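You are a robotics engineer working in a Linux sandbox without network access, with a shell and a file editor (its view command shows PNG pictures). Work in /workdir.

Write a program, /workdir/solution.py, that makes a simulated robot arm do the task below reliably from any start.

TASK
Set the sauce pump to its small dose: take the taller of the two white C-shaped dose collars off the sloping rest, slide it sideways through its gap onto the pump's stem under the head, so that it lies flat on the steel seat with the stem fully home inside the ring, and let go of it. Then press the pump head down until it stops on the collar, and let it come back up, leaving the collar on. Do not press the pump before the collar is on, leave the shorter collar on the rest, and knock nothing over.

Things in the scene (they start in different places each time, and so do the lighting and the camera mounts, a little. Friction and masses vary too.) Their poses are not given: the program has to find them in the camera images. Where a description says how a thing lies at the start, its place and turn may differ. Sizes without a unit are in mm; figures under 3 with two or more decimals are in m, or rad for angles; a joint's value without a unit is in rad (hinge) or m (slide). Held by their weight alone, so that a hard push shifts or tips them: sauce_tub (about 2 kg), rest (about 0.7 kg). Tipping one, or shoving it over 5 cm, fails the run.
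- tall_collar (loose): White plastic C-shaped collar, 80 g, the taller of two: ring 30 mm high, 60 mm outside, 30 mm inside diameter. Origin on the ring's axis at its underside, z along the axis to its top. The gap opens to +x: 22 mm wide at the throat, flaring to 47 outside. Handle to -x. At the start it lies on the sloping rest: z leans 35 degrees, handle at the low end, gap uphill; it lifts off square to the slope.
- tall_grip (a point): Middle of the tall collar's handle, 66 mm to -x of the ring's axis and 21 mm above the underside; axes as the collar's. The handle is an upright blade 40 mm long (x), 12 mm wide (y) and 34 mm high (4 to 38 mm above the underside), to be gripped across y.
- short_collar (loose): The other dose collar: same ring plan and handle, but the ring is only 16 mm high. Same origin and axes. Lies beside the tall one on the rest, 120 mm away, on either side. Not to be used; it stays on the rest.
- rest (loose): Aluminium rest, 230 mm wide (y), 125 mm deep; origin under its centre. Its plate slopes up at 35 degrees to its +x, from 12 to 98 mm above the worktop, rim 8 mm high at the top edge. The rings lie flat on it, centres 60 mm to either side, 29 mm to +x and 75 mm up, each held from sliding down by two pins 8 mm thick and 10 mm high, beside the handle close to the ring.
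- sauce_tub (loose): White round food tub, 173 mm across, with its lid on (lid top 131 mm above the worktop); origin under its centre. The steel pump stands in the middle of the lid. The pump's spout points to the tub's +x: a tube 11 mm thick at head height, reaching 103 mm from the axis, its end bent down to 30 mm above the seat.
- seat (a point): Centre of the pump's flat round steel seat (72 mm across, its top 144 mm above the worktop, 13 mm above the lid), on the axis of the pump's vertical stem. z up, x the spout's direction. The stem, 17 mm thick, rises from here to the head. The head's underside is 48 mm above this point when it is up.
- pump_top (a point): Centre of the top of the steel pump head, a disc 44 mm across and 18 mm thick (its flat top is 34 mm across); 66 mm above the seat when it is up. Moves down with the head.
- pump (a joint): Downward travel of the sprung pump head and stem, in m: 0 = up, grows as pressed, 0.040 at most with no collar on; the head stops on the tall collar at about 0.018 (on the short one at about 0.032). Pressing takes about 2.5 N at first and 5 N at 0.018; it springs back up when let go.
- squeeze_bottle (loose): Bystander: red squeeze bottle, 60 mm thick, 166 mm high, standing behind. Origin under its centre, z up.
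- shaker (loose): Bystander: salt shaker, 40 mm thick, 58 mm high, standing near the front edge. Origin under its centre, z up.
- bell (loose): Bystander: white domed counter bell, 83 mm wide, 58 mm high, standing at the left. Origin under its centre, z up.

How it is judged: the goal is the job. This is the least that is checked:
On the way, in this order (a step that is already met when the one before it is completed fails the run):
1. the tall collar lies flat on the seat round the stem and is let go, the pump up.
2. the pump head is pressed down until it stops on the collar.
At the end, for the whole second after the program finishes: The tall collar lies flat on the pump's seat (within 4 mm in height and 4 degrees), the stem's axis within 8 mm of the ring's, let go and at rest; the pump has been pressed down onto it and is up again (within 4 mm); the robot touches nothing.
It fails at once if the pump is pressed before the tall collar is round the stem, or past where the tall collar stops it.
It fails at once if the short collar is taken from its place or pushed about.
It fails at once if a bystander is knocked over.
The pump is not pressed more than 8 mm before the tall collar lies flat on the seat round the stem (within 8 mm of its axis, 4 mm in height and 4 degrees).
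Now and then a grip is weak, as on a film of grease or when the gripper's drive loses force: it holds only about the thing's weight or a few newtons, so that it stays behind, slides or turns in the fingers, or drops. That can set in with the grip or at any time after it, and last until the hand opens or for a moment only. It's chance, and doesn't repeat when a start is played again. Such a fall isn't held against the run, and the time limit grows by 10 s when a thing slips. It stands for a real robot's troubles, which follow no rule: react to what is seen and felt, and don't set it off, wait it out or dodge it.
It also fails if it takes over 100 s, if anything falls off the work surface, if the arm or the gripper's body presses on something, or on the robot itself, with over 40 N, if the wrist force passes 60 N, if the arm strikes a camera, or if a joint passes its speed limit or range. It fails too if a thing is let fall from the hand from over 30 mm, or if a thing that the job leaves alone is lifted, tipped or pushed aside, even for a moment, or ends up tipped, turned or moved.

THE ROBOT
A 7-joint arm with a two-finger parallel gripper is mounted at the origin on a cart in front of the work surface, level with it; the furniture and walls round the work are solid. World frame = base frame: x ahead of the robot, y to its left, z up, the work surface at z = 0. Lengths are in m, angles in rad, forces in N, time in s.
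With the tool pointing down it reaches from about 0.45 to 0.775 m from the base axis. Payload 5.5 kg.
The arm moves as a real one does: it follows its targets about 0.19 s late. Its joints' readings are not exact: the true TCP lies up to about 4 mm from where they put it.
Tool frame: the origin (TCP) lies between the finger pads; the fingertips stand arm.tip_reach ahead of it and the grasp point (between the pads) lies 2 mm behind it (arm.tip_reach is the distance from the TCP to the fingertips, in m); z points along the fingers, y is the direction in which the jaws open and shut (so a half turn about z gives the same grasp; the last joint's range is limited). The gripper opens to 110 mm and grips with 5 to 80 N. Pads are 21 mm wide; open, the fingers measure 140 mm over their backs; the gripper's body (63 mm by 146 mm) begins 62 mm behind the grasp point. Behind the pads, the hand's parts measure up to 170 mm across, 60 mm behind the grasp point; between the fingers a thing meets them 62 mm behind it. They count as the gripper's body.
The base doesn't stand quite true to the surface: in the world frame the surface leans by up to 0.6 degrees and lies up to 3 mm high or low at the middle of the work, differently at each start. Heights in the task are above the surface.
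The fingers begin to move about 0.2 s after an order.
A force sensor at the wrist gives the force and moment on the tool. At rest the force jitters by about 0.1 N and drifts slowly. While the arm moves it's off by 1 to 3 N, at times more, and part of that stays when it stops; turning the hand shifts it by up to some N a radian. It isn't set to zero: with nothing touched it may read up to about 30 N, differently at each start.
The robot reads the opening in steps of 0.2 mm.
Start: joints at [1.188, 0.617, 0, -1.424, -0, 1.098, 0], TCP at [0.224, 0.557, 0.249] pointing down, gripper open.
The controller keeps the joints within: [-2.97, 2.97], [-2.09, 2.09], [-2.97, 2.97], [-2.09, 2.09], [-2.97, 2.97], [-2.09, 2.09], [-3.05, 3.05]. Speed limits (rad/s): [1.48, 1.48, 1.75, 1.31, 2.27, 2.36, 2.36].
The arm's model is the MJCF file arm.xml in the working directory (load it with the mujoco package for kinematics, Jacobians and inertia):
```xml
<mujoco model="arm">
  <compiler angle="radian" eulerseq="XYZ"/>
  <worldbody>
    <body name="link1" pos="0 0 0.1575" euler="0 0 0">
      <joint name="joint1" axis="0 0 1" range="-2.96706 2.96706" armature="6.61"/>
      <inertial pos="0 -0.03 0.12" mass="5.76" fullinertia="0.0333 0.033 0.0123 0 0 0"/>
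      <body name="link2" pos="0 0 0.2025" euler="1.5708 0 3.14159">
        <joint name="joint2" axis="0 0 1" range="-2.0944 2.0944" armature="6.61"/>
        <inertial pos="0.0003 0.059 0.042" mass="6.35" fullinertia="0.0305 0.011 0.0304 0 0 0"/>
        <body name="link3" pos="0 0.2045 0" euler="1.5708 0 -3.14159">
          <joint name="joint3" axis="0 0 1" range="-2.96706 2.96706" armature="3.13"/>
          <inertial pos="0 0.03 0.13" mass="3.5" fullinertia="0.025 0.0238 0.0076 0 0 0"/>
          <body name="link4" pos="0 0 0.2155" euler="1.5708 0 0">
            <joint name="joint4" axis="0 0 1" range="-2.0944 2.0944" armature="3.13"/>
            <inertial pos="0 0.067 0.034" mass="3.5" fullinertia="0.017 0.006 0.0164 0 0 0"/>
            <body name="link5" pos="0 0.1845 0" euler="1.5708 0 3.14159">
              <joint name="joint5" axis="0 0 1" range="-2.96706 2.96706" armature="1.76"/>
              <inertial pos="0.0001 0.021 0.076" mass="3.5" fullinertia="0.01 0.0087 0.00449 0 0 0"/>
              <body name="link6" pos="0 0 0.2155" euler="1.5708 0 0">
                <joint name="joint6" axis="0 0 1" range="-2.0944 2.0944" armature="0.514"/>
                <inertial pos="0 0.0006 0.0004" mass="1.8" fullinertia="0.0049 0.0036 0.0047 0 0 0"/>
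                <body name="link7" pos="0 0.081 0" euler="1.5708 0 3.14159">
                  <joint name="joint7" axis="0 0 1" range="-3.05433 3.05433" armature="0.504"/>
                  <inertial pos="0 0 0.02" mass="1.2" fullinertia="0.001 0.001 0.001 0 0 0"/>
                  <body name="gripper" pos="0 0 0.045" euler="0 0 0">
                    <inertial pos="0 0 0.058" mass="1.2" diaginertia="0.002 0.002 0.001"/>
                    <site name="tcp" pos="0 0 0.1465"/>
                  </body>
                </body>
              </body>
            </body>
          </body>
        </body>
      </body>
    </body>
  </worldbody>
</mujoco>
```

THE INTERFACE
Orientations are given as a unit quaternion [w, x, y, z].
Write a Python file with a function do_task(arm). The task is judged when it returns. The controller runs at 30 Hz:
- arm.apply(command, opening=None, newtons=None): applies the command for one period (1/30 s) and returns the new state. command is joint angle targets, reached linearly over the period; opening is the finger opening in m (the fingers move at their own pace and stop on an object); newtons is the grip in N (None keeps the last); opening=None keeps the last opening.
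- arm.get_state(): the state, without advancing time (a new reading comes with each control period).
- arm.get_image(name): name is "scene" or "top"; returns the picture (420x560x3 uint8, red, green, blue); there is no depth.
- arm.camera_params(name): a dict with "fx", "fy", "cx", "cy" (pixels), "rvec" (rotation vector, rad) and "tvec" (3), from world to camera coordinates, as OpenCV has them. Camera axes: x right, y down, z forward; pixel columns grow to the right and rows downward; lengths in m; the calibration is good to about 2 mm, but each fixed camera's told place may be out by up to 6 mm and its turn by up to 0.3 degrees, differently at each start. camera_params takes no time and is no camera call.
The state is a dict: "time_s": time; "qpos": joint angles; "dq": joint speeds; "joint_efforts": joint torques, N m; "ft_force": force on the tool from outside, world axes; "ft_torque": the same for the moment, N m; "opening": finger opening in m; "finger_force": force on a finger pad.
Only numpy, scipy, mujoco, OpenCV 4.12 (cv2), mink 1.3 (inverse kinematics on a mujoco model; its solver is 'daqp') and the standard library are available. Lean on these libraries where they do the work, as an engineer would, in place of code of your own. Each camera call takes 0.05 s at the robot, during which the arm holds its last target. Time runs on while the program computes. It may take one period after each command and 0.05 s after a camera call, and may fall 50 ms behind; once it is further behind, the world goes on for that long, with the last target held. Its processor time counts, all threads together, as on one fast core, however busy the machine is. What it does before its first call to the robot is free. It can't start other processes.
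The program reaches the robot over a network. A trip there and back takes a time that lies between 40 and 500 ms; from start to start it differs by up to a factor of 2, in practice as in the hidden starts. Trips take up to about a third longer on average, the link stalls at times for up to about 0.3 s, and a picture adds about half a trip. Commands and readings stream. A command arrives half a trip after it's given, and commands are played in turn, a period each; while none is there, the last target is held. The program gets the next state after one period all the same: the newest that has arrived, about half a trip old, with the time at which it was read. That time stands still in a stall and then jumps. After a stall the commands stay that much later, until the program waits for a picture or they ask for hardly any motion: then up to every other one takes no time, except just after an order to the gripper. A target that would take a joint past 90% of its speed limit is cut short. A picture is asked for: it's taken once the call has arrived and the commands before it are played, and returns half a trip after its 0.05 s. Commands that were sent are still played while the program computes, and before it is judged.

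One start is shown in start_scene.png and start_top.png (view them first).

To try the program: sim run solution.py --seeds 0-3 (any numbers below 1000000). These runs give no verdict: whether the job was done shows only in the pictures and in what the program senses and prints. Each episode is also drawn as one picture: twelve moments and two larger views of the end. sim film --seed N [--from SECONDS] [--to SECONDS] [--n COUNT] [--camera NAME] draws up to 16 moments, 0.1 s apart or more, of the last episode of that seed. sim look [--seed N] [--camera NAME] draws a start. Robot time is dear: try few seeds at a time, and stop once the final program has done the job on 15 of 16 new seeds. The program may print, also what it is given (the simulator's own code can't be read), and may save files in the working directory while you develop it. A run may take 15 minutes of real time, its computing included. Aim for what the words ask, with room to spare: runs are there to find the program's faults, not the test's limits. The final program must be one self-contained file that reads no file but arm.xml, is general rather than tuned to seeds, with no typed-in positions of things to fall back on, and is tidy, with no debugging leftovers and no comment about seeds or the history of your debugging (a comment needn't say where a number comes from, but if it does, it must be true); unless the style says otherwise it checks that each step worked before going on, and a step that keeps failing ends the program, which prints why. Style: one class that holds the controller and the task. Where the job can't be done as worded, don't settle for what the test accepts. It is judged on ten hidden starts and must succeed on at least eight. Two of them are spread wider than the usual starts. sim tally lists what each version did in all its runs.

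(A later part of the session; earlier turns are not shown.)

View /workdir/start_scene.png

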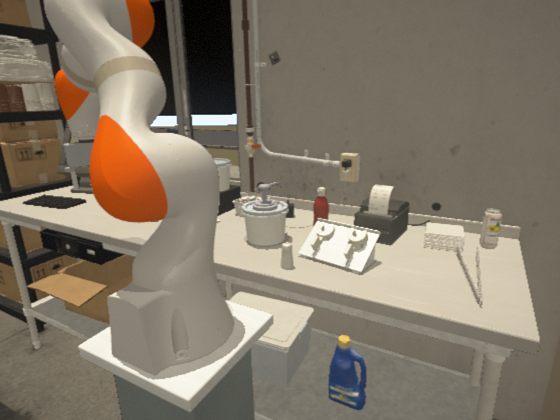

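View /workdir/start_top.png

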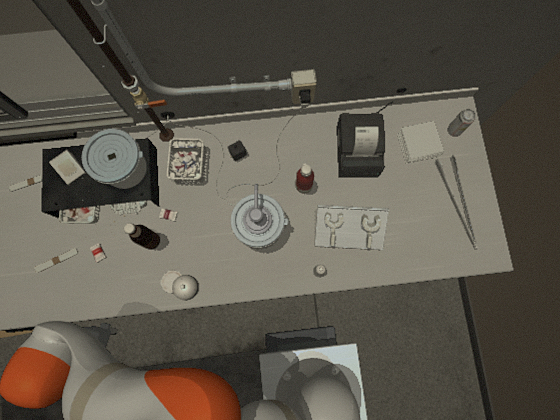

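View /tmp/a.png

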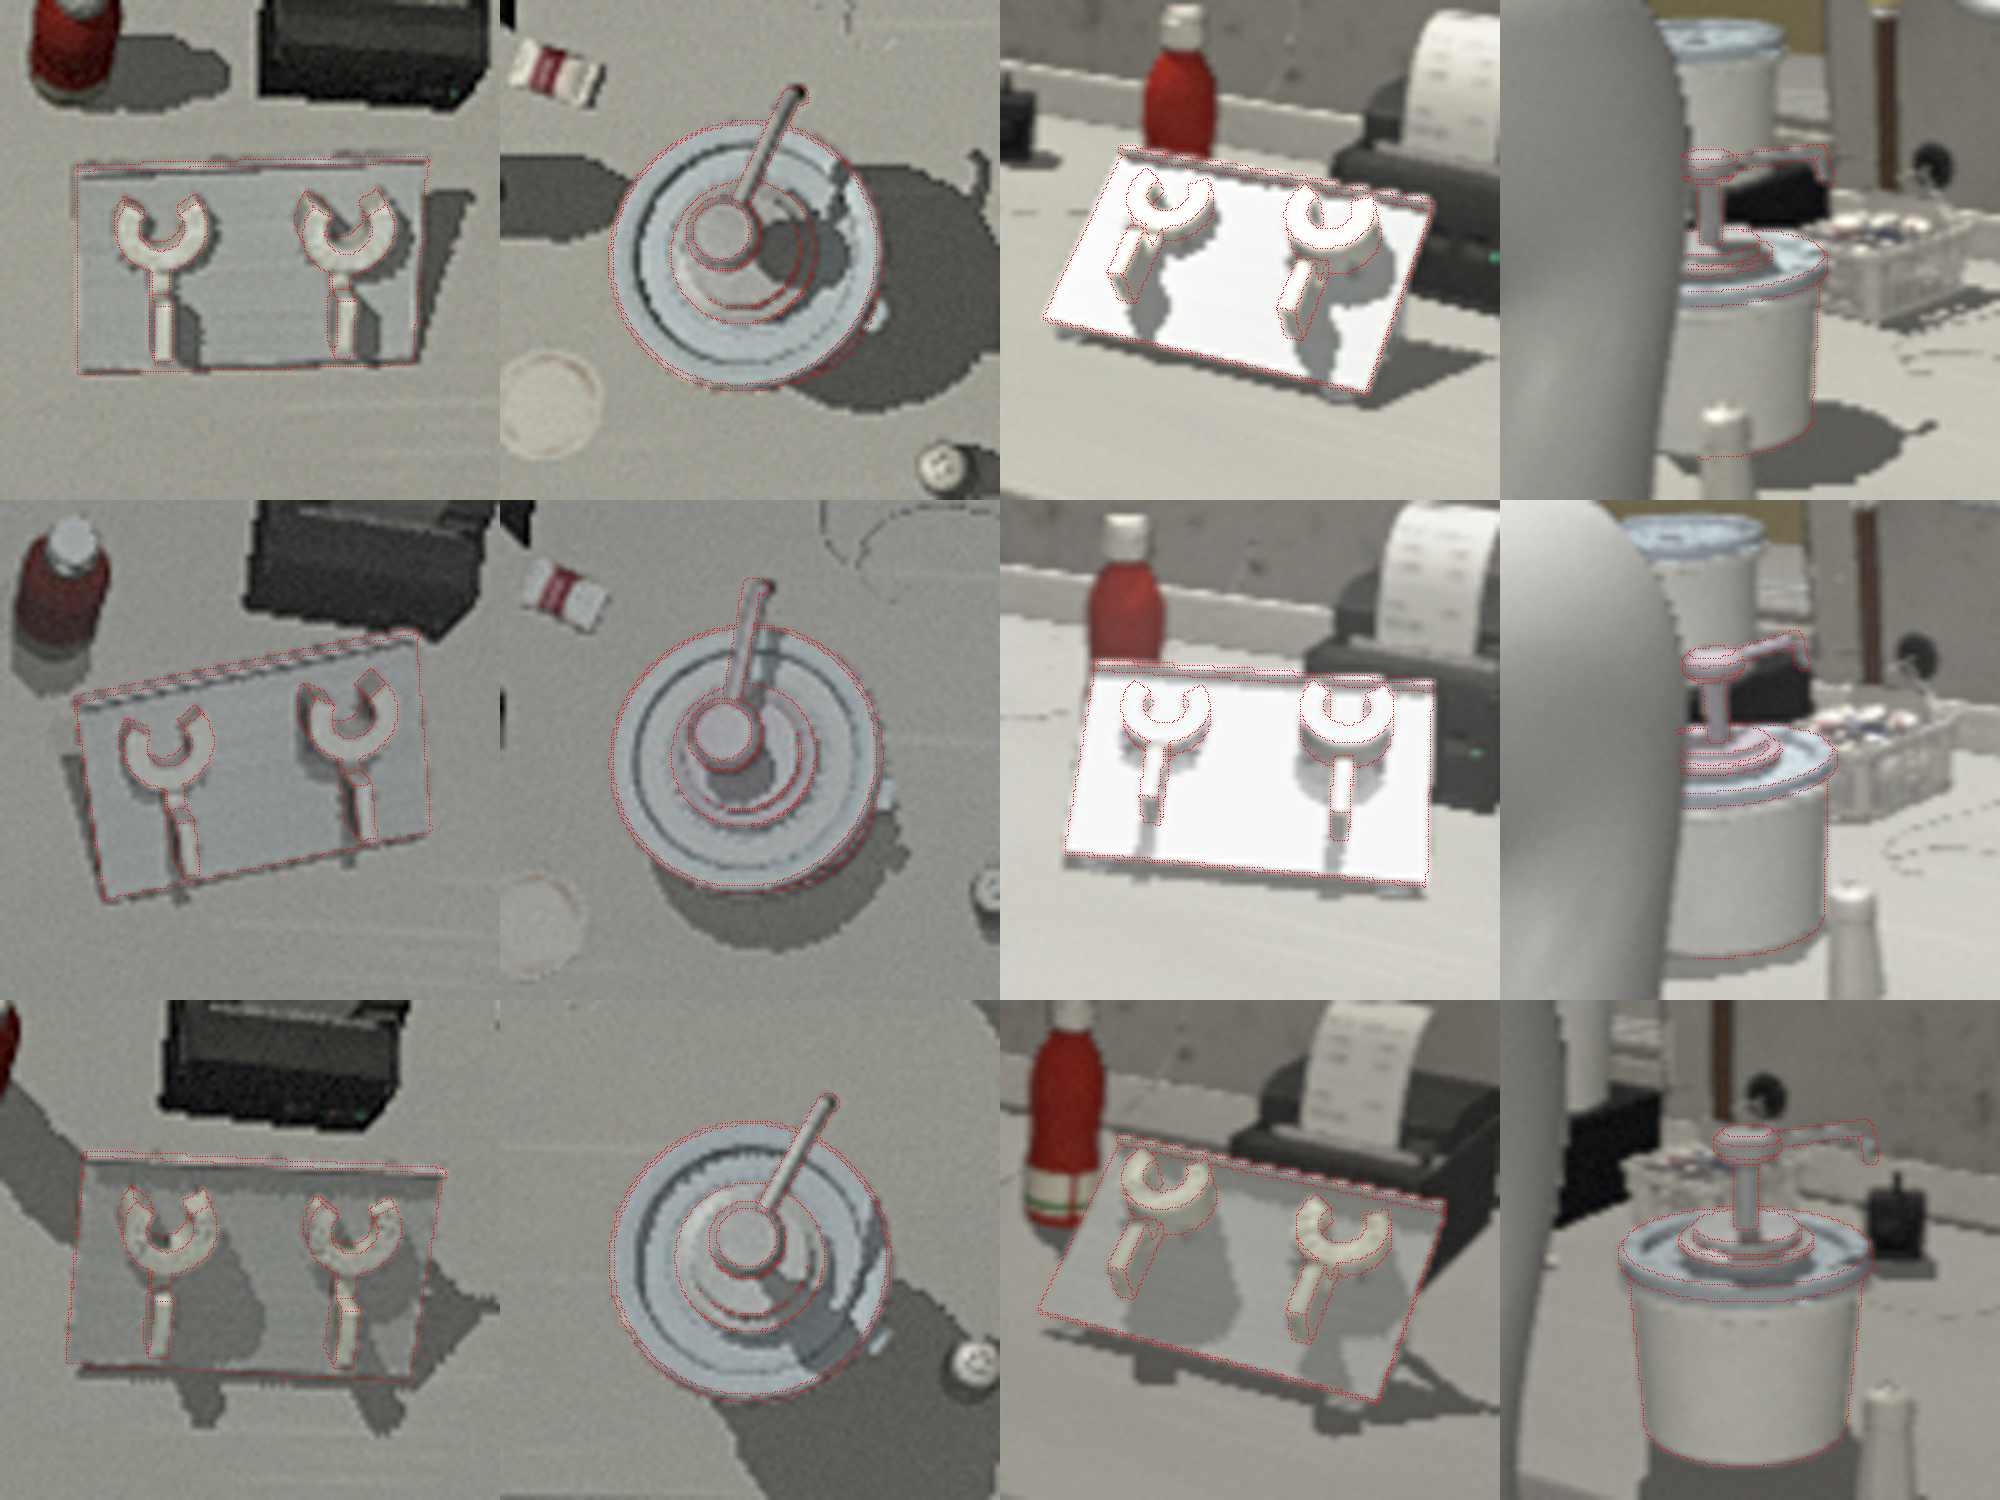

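```bash
cd /workdir; cat > dev/side.py <<'E'
from off import *
import p1 as S
res=[]
for f in sorted(glob.glob('data/cap_*')):
    t=S.PumpTask(Fake(pickle.load(open(f,'rb'))));t.survey();true=t.side;R=t.standing('rest');row=[]
    for v in t.first:
        a=[];b=[];c=[]
        for t.side in(true,-true):
            t.put_rest(R);e=t.edges(v.camera,['tall','short'])
            a.append(t.slide(v,e,2)[1])
            L=(e.points-R[:3,3])@t.slot(R,1)[:3,:3]-(t.slot(R,0)[:3,3]-R[:3,3])@t.slot(R,1)[:3,:3]
            m=L[:,2]>.012;w=e.weights[m];e2=S.SimpleNamespace(points=e.points[m],weights=w/np.linalg.norm(w,axis=1).sum())
            mo,sc=t.slide(v,e2,2);b.append(sc)
            m&=L[:,0]>-.031;w=e.weights[m];e3=S.SimpleNamespace(points=e.points[m],weights=w/np.linalg.norm(w,axis=1).sum())
            c.append(t.match(v,e3,mo))
        row+=[a[0]-a[1],b[0]-b[1],c[0]-c[1]]
    print(np.round(row,2));res.append(row)
res=np.array(res);print(res.mean(0)/res.std(0))
D=pickle.load(open(sorted(glob.glob('data/hand_*'))[-1],'rb'))
d=dict(D);d['state']=D['shots'][0][0];d.update({n:[D['shots'][0][1][n]] for n in('top','scene')})
fa=Fake(d);t=S.PumpTask(fa);t.survey();ims=[]
for i,n in[(5,'top'),(6,'top')]+[(i,'scene') for i in range(1,9)]:
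    fa.st,fa.ims=D['shots'][i];v=t.look(n);print(t.sight_hand(v));t.calibrate();t.tool_at(v.q+t.joint_error,v.opening);ims.append(draw(t,v,['hand'],5,40))
for s in t.sightings: print(s.camera,round(s.score,2),(t.project(s.camera,S.transform(s.frame(),s.anchor))-s.pixel).round(2))
print((t.estimate*1000).round(1))
cv2.imwrite('/tmp/a.png',np.vstack([np.hstack(ims[:5]),np.hstack(ims[5:])]))
E
OMP_NUM_THREADS=1 python dev/side.py
```

View /tmp/a.png

```text
[0.24 0.42 0.49 0.14 0.3  0.27]
[0.2  0.32 0.41 0.37 0.45 0.59]
[0.21 0.22 0.26 0.09 0.21 0.25]
[0.17 0.33 0.47 0.27 0.37 0.71]
[0.34 0.34 0.49 0.08 0.16 0.18]
[0.28 0.29 0.35 0.06 0.11 0.14]
[0.25 0.24 0.29 0.22 0.31 0.44]
[0.36 0.49 0.52 0.22 0.26 0.28]
[0.29 0.36 0.44 0.3  0.29 0.31]
[0.18 0.18 0.15 0.19 0.28 0.28]
[0.3  0.3  0.37 0.28 0.33 0.4 ]
[0.13 0.2  0.3  0.27 0.22 0.19]
[0.36 0.43 0.5  0.08 0.17 0.23]
[0.23 0.26 0.25 0.24 0.27 0.42]
[0.42 0.39 0.49 0.18 0.33 0.47]
[0.14 0.25 0.38 0.33 0.44 0.77]
[0.32 0.42 0.49 0.23 0.3  0.37]
[0.29 0.31 0.24 0.2  0.29 0.38]
[0.34 0.33 0.29 0.05 0.19 0.23]
[ 0.32  0.3   0.35 -0.01  0.08  0.15]
[3.44479421 3.97838648 3.54583499 1.89092807 2.80733822 2.0426564 ]
True
True
True
True
True
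True
True
True
True
True
top 0.57 [-0.2   0.12]
top 0.86 [0.04 0.01]
scene 0.94 [ 0.22 -0.06]
scene 0.72 [-0.14 -0.46]
top 0.89 [-0.11  0.06]
top 1.12 [ 0.24 -0.18]
scene 0.5 [-0.29  0.17]
scene 0.51 [-0.2   0.36]
scene 0.46 [ 0.29 -0.08]
scene 0.45 [-0.13  0.28]
scene 0.6 [ 0.11 -0.59]
scene 0.57 [-0.02 -0.64]
scene 0.6 [-0.07  0.34]
scene 0.59 [0.17 0.04]
[ 6.000e-01  3.000e-01 -3.000e-01  5.000e-01  1.800e+00 -1.500e+00
 -2.400e+00 -1.600e+00  1.100e+00 -1.700e+00 -1.900e+00  1.800e+00
  8.000e-01 -1.000e-01  1.000e-01 -1.100e+00 -8.000e-01  2.900e+00
  4.000e-01 -2.700e+00 -1.000e-01 -2.000e-01  4.750e+02 -1.899e+02
  5.728e+02  1.070e+02]
```

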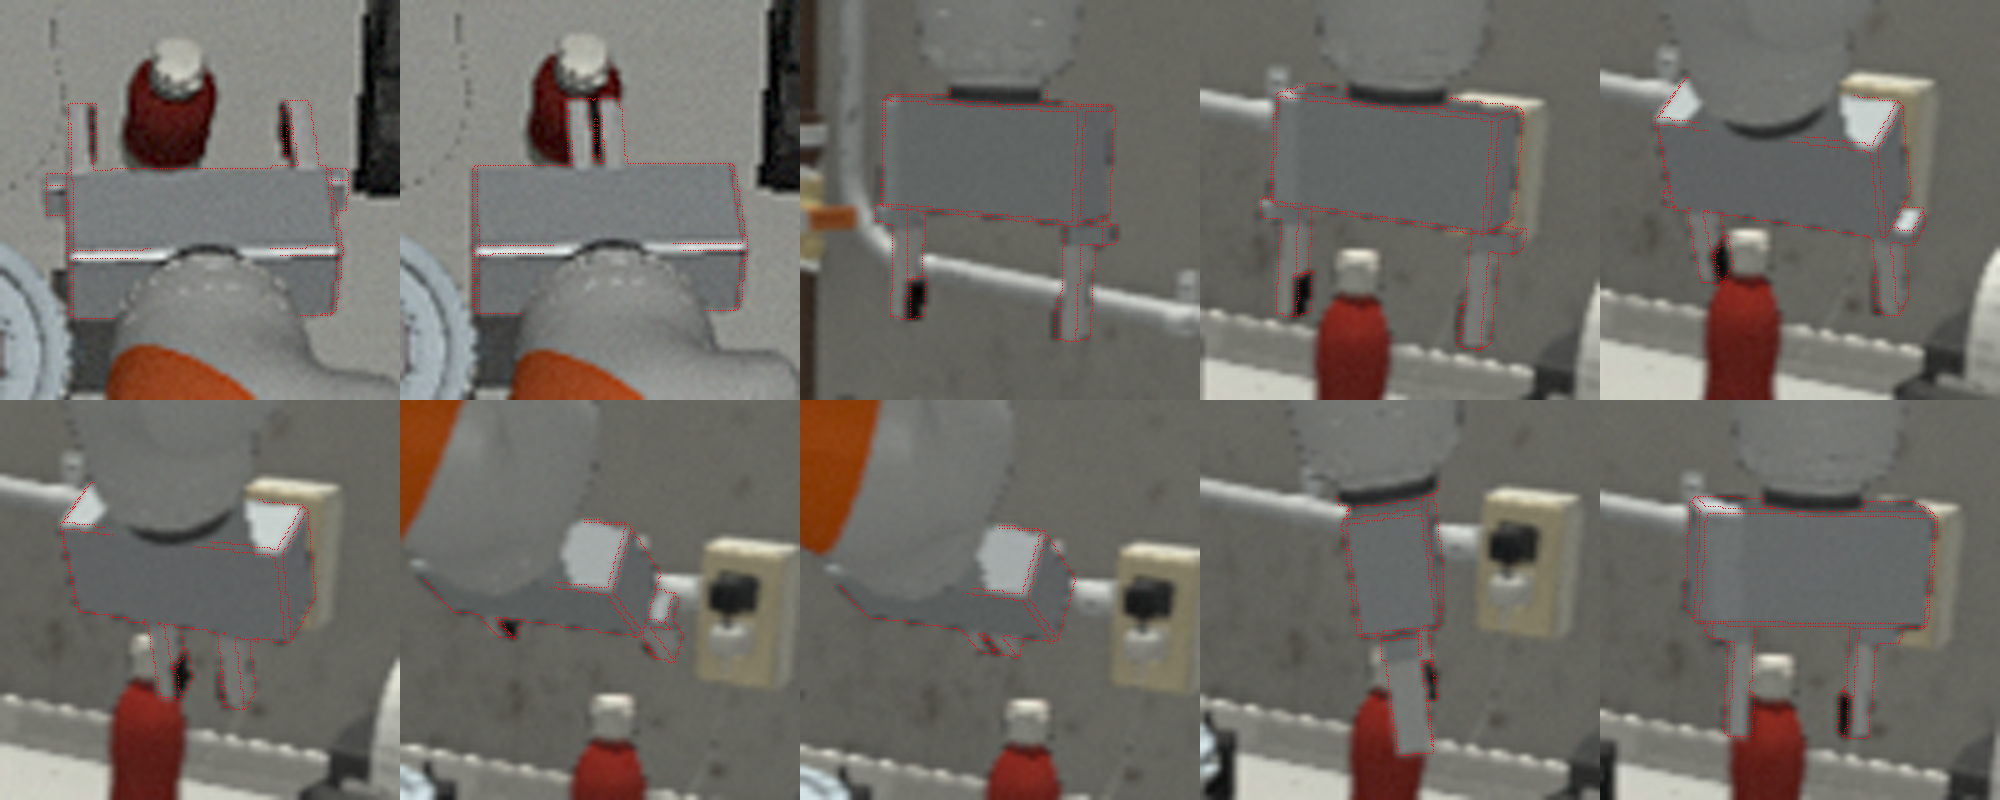

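```bash
cd /workdir; cat > dev/geo.py <<'E'
from off import *
import p1 as S
src=open('dev/p1.py').read()
caps=[]
for f in sorted(glob.glob('data/cap_*')):
    t=S.PumpTask(Fake(pickle.load(open(f,'rb'))));t.survey();caps.append(t)
D=pickle.load(open(sorted(glob.glob('data/hand_*'))[-1],'rb'))
d=dict(D);d['state']=D['shots'][0][0];d.update({n:[D['shots'][0][1][n]] for n in('top','scene')})
fa=Fake(d);h=S.PumpTask(fa);h.survey();hv=[]
for i,n in[(5,'top'),(6,'top')]+[(i,'scene') for i in range(1,9)]:
    fa.st,fa.ims=D['shots'][i];v=h.look(n);h.sight_hand(v);hv.append(v)
h.calibrate()
def model(tp,P):
    s=src
    for a,b in tp: assert a in s,a; s=s.replace(a,b.format(**P))
    g={};exec(s,g);return g['build_model']()
def setm(t,m): t.model=m;t.data=S.mujoco.MjData(m)
def ev_hand(m):
    setm(h,m);r=[]
    for v in hv: h.tool_at(v.q+h.joint_error,v.opening);r.append(h.slide(v,h.edges(v.camera,['hand']),1)[1])
    return np.mean(r)
def ev_rest(m):
    r=[]
    for t in caps[::2]:
        setm(t,m);t.tool_at(t.first[0].q);t.put_rest(t.standing('rest'))
        r+=[t.slide(v,t.edges(v.camera,['rest','tall','short']),1)[1] for v in t.first]
    return np.mean(r)
def ev_tub(m):
    r=[]
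    for t in caps[::2]:
        setm(t,m);t.tool_at(t.first[0].q);t.put('tub',t.standing('tub'))
        r+=[t.slide(v,t.edges(v.camera,['tub']),1)[1] for v in t.first]
    return np.mean(r)
J=dict(hand=(ev_hand,[('((22, 70, 33.25) + 3 * axis) - (0, 0, 100.25)','(({bx}-{b}, {by}-{b}, ({z1}-{z0})/2-{b}) + {b} * axis) - (0, 0, ({z1}+{z0})/2)'),('(-10.5, 0, -16), (10.5, 3 * side, 11)','(-10.5, 0, -{pl}), (10.5, {pt} * side, 11)'),('(-10.5, 3 * side, -52), (10.5, 15 * side, 11)','(-{fx}, {pt} * side, -{cz}), ({fx}, {ft} * side, 11)'),('(-11, 3 * side, -64), (11, 30 * side, -52)','(-{cx}, {pt} * side, -{z0}), ({cx}, {cy} * side, -{cz})')],dict(bx=25,by=73,b=3,z0=64,z1=136.5,pl=16,pt=3,fx=10.5,ft=15,cz=52,cx=11,cy=30)),
rest=(ev_rest,[('(-75, -115, -4), (75, 115, 0)','(-{a}, -{w}, -{t}), ({b}, {w}, 0)'),('(71, -115, 0), (75, 115, 8)','({b}-{r}, -{w}, 0), ({b}, {w}, 8)'),('(-46, -6, 4), (-28, 6, 16)','(-46, -{nw}, {n0}), (-28, {nw}, {n1})'),('pose((0.029,','pose((0.029,')],dict(a=75,b=75,w=115,t=4,r=4,nw=6,n0=4,n1=16)),
tub=(ev_tub,[('((70, 0), (80, 120))','(({r0}, 0), ({r1}, {z1}))'),('((86, 121), (86, 127), (83, 131))','(({r2}, {z1}), ({r2}, {z2}), ({r3}, 131))'),('45, (0, 0, 130), (0, 0, 136)','{fr}, (0, 0, 130), (0, 0, {fz})'),('36, (0, 0, 136)','36, (0, 0, 130)')],dict(r0=70,r1=80,z1=121,r2=86,z2=127,r3=83,fr=45,fz=136)))
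ev,tp,P=J[sys.argv[1]];best=ev(model(tp,P));print(best)
for st in(1.5,1):
  for k in P:
    for sg in(1,-1):
        n=0
        while n<4:
            Q=dict(P);Q[k]+=sg*st
            if Q[k]<.4: break
            s=ev(model(tp,Q))
            if s<best+.001: break
            P,best=Q,s;n+=1
        if n: break
  print(P,best)
E
for j in hand rest tub; do OMP_NUM_THREADS=1 python dev/geo.py $j > /tmp/$j.txt 2>&1 & done; wait; tail /tmp/{hand,rest,tub}.txt
```

```text
==> /tmp/hand.txt <==
0.6298756808042526
{'bx': 25, 'by': 74.5, 'b': 3, 'z0': 65.5, 'z1': 136.5, 'pl': 16, 'pt': 3, 'fx': 7.5, 'ft': 13.5, 'cz': 53.5, 'cx': 11, 'cy': 30} 0.6694815993309021
{'bx': 25, 'by': 74.5, 'b': 2, 'z0': 65.5, 'z1': 136.5, 'pl': 16, 'pt': 4, 'fx': 7.5, 'ft': 13.5, 'cz': 53.5, 'cx': 11, 'cy': 31} 0.6747233629226684

==> /tmp/rest.txt <==
0.8856918603181839
{'a': 72.0, 'b': 73.5, 'w': 115, 't': 4, 'r': 4, 'nw': 6, 'n0': 4, 'n1': 16} 0.9205738186836243
{'a': 73.0, 'b': 73.5, 'w': 114, 't': 4, 'r': 4, 'nw': 5, 'n0': 4, 'n1': 16} 0.9288475245237351

==> /tmp/tub.txt <==
0.7703376427292824
{'r0': 68.5, 'r1': 78.5, 'z1': 119.5, 'r2': 83.0, 'z2': 127, 'r3': 83, 'fr': 43.5, 'fz': 133.0} 0.8287175208330154
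{'r0': 68.5, 'r1': 78.5, 'z1': 118.5, 'r2': 83.0, 'z2': 127, 'r3': 83, 'fr': 43.5, 'fz': 133.0} 0.8321689039468765
```

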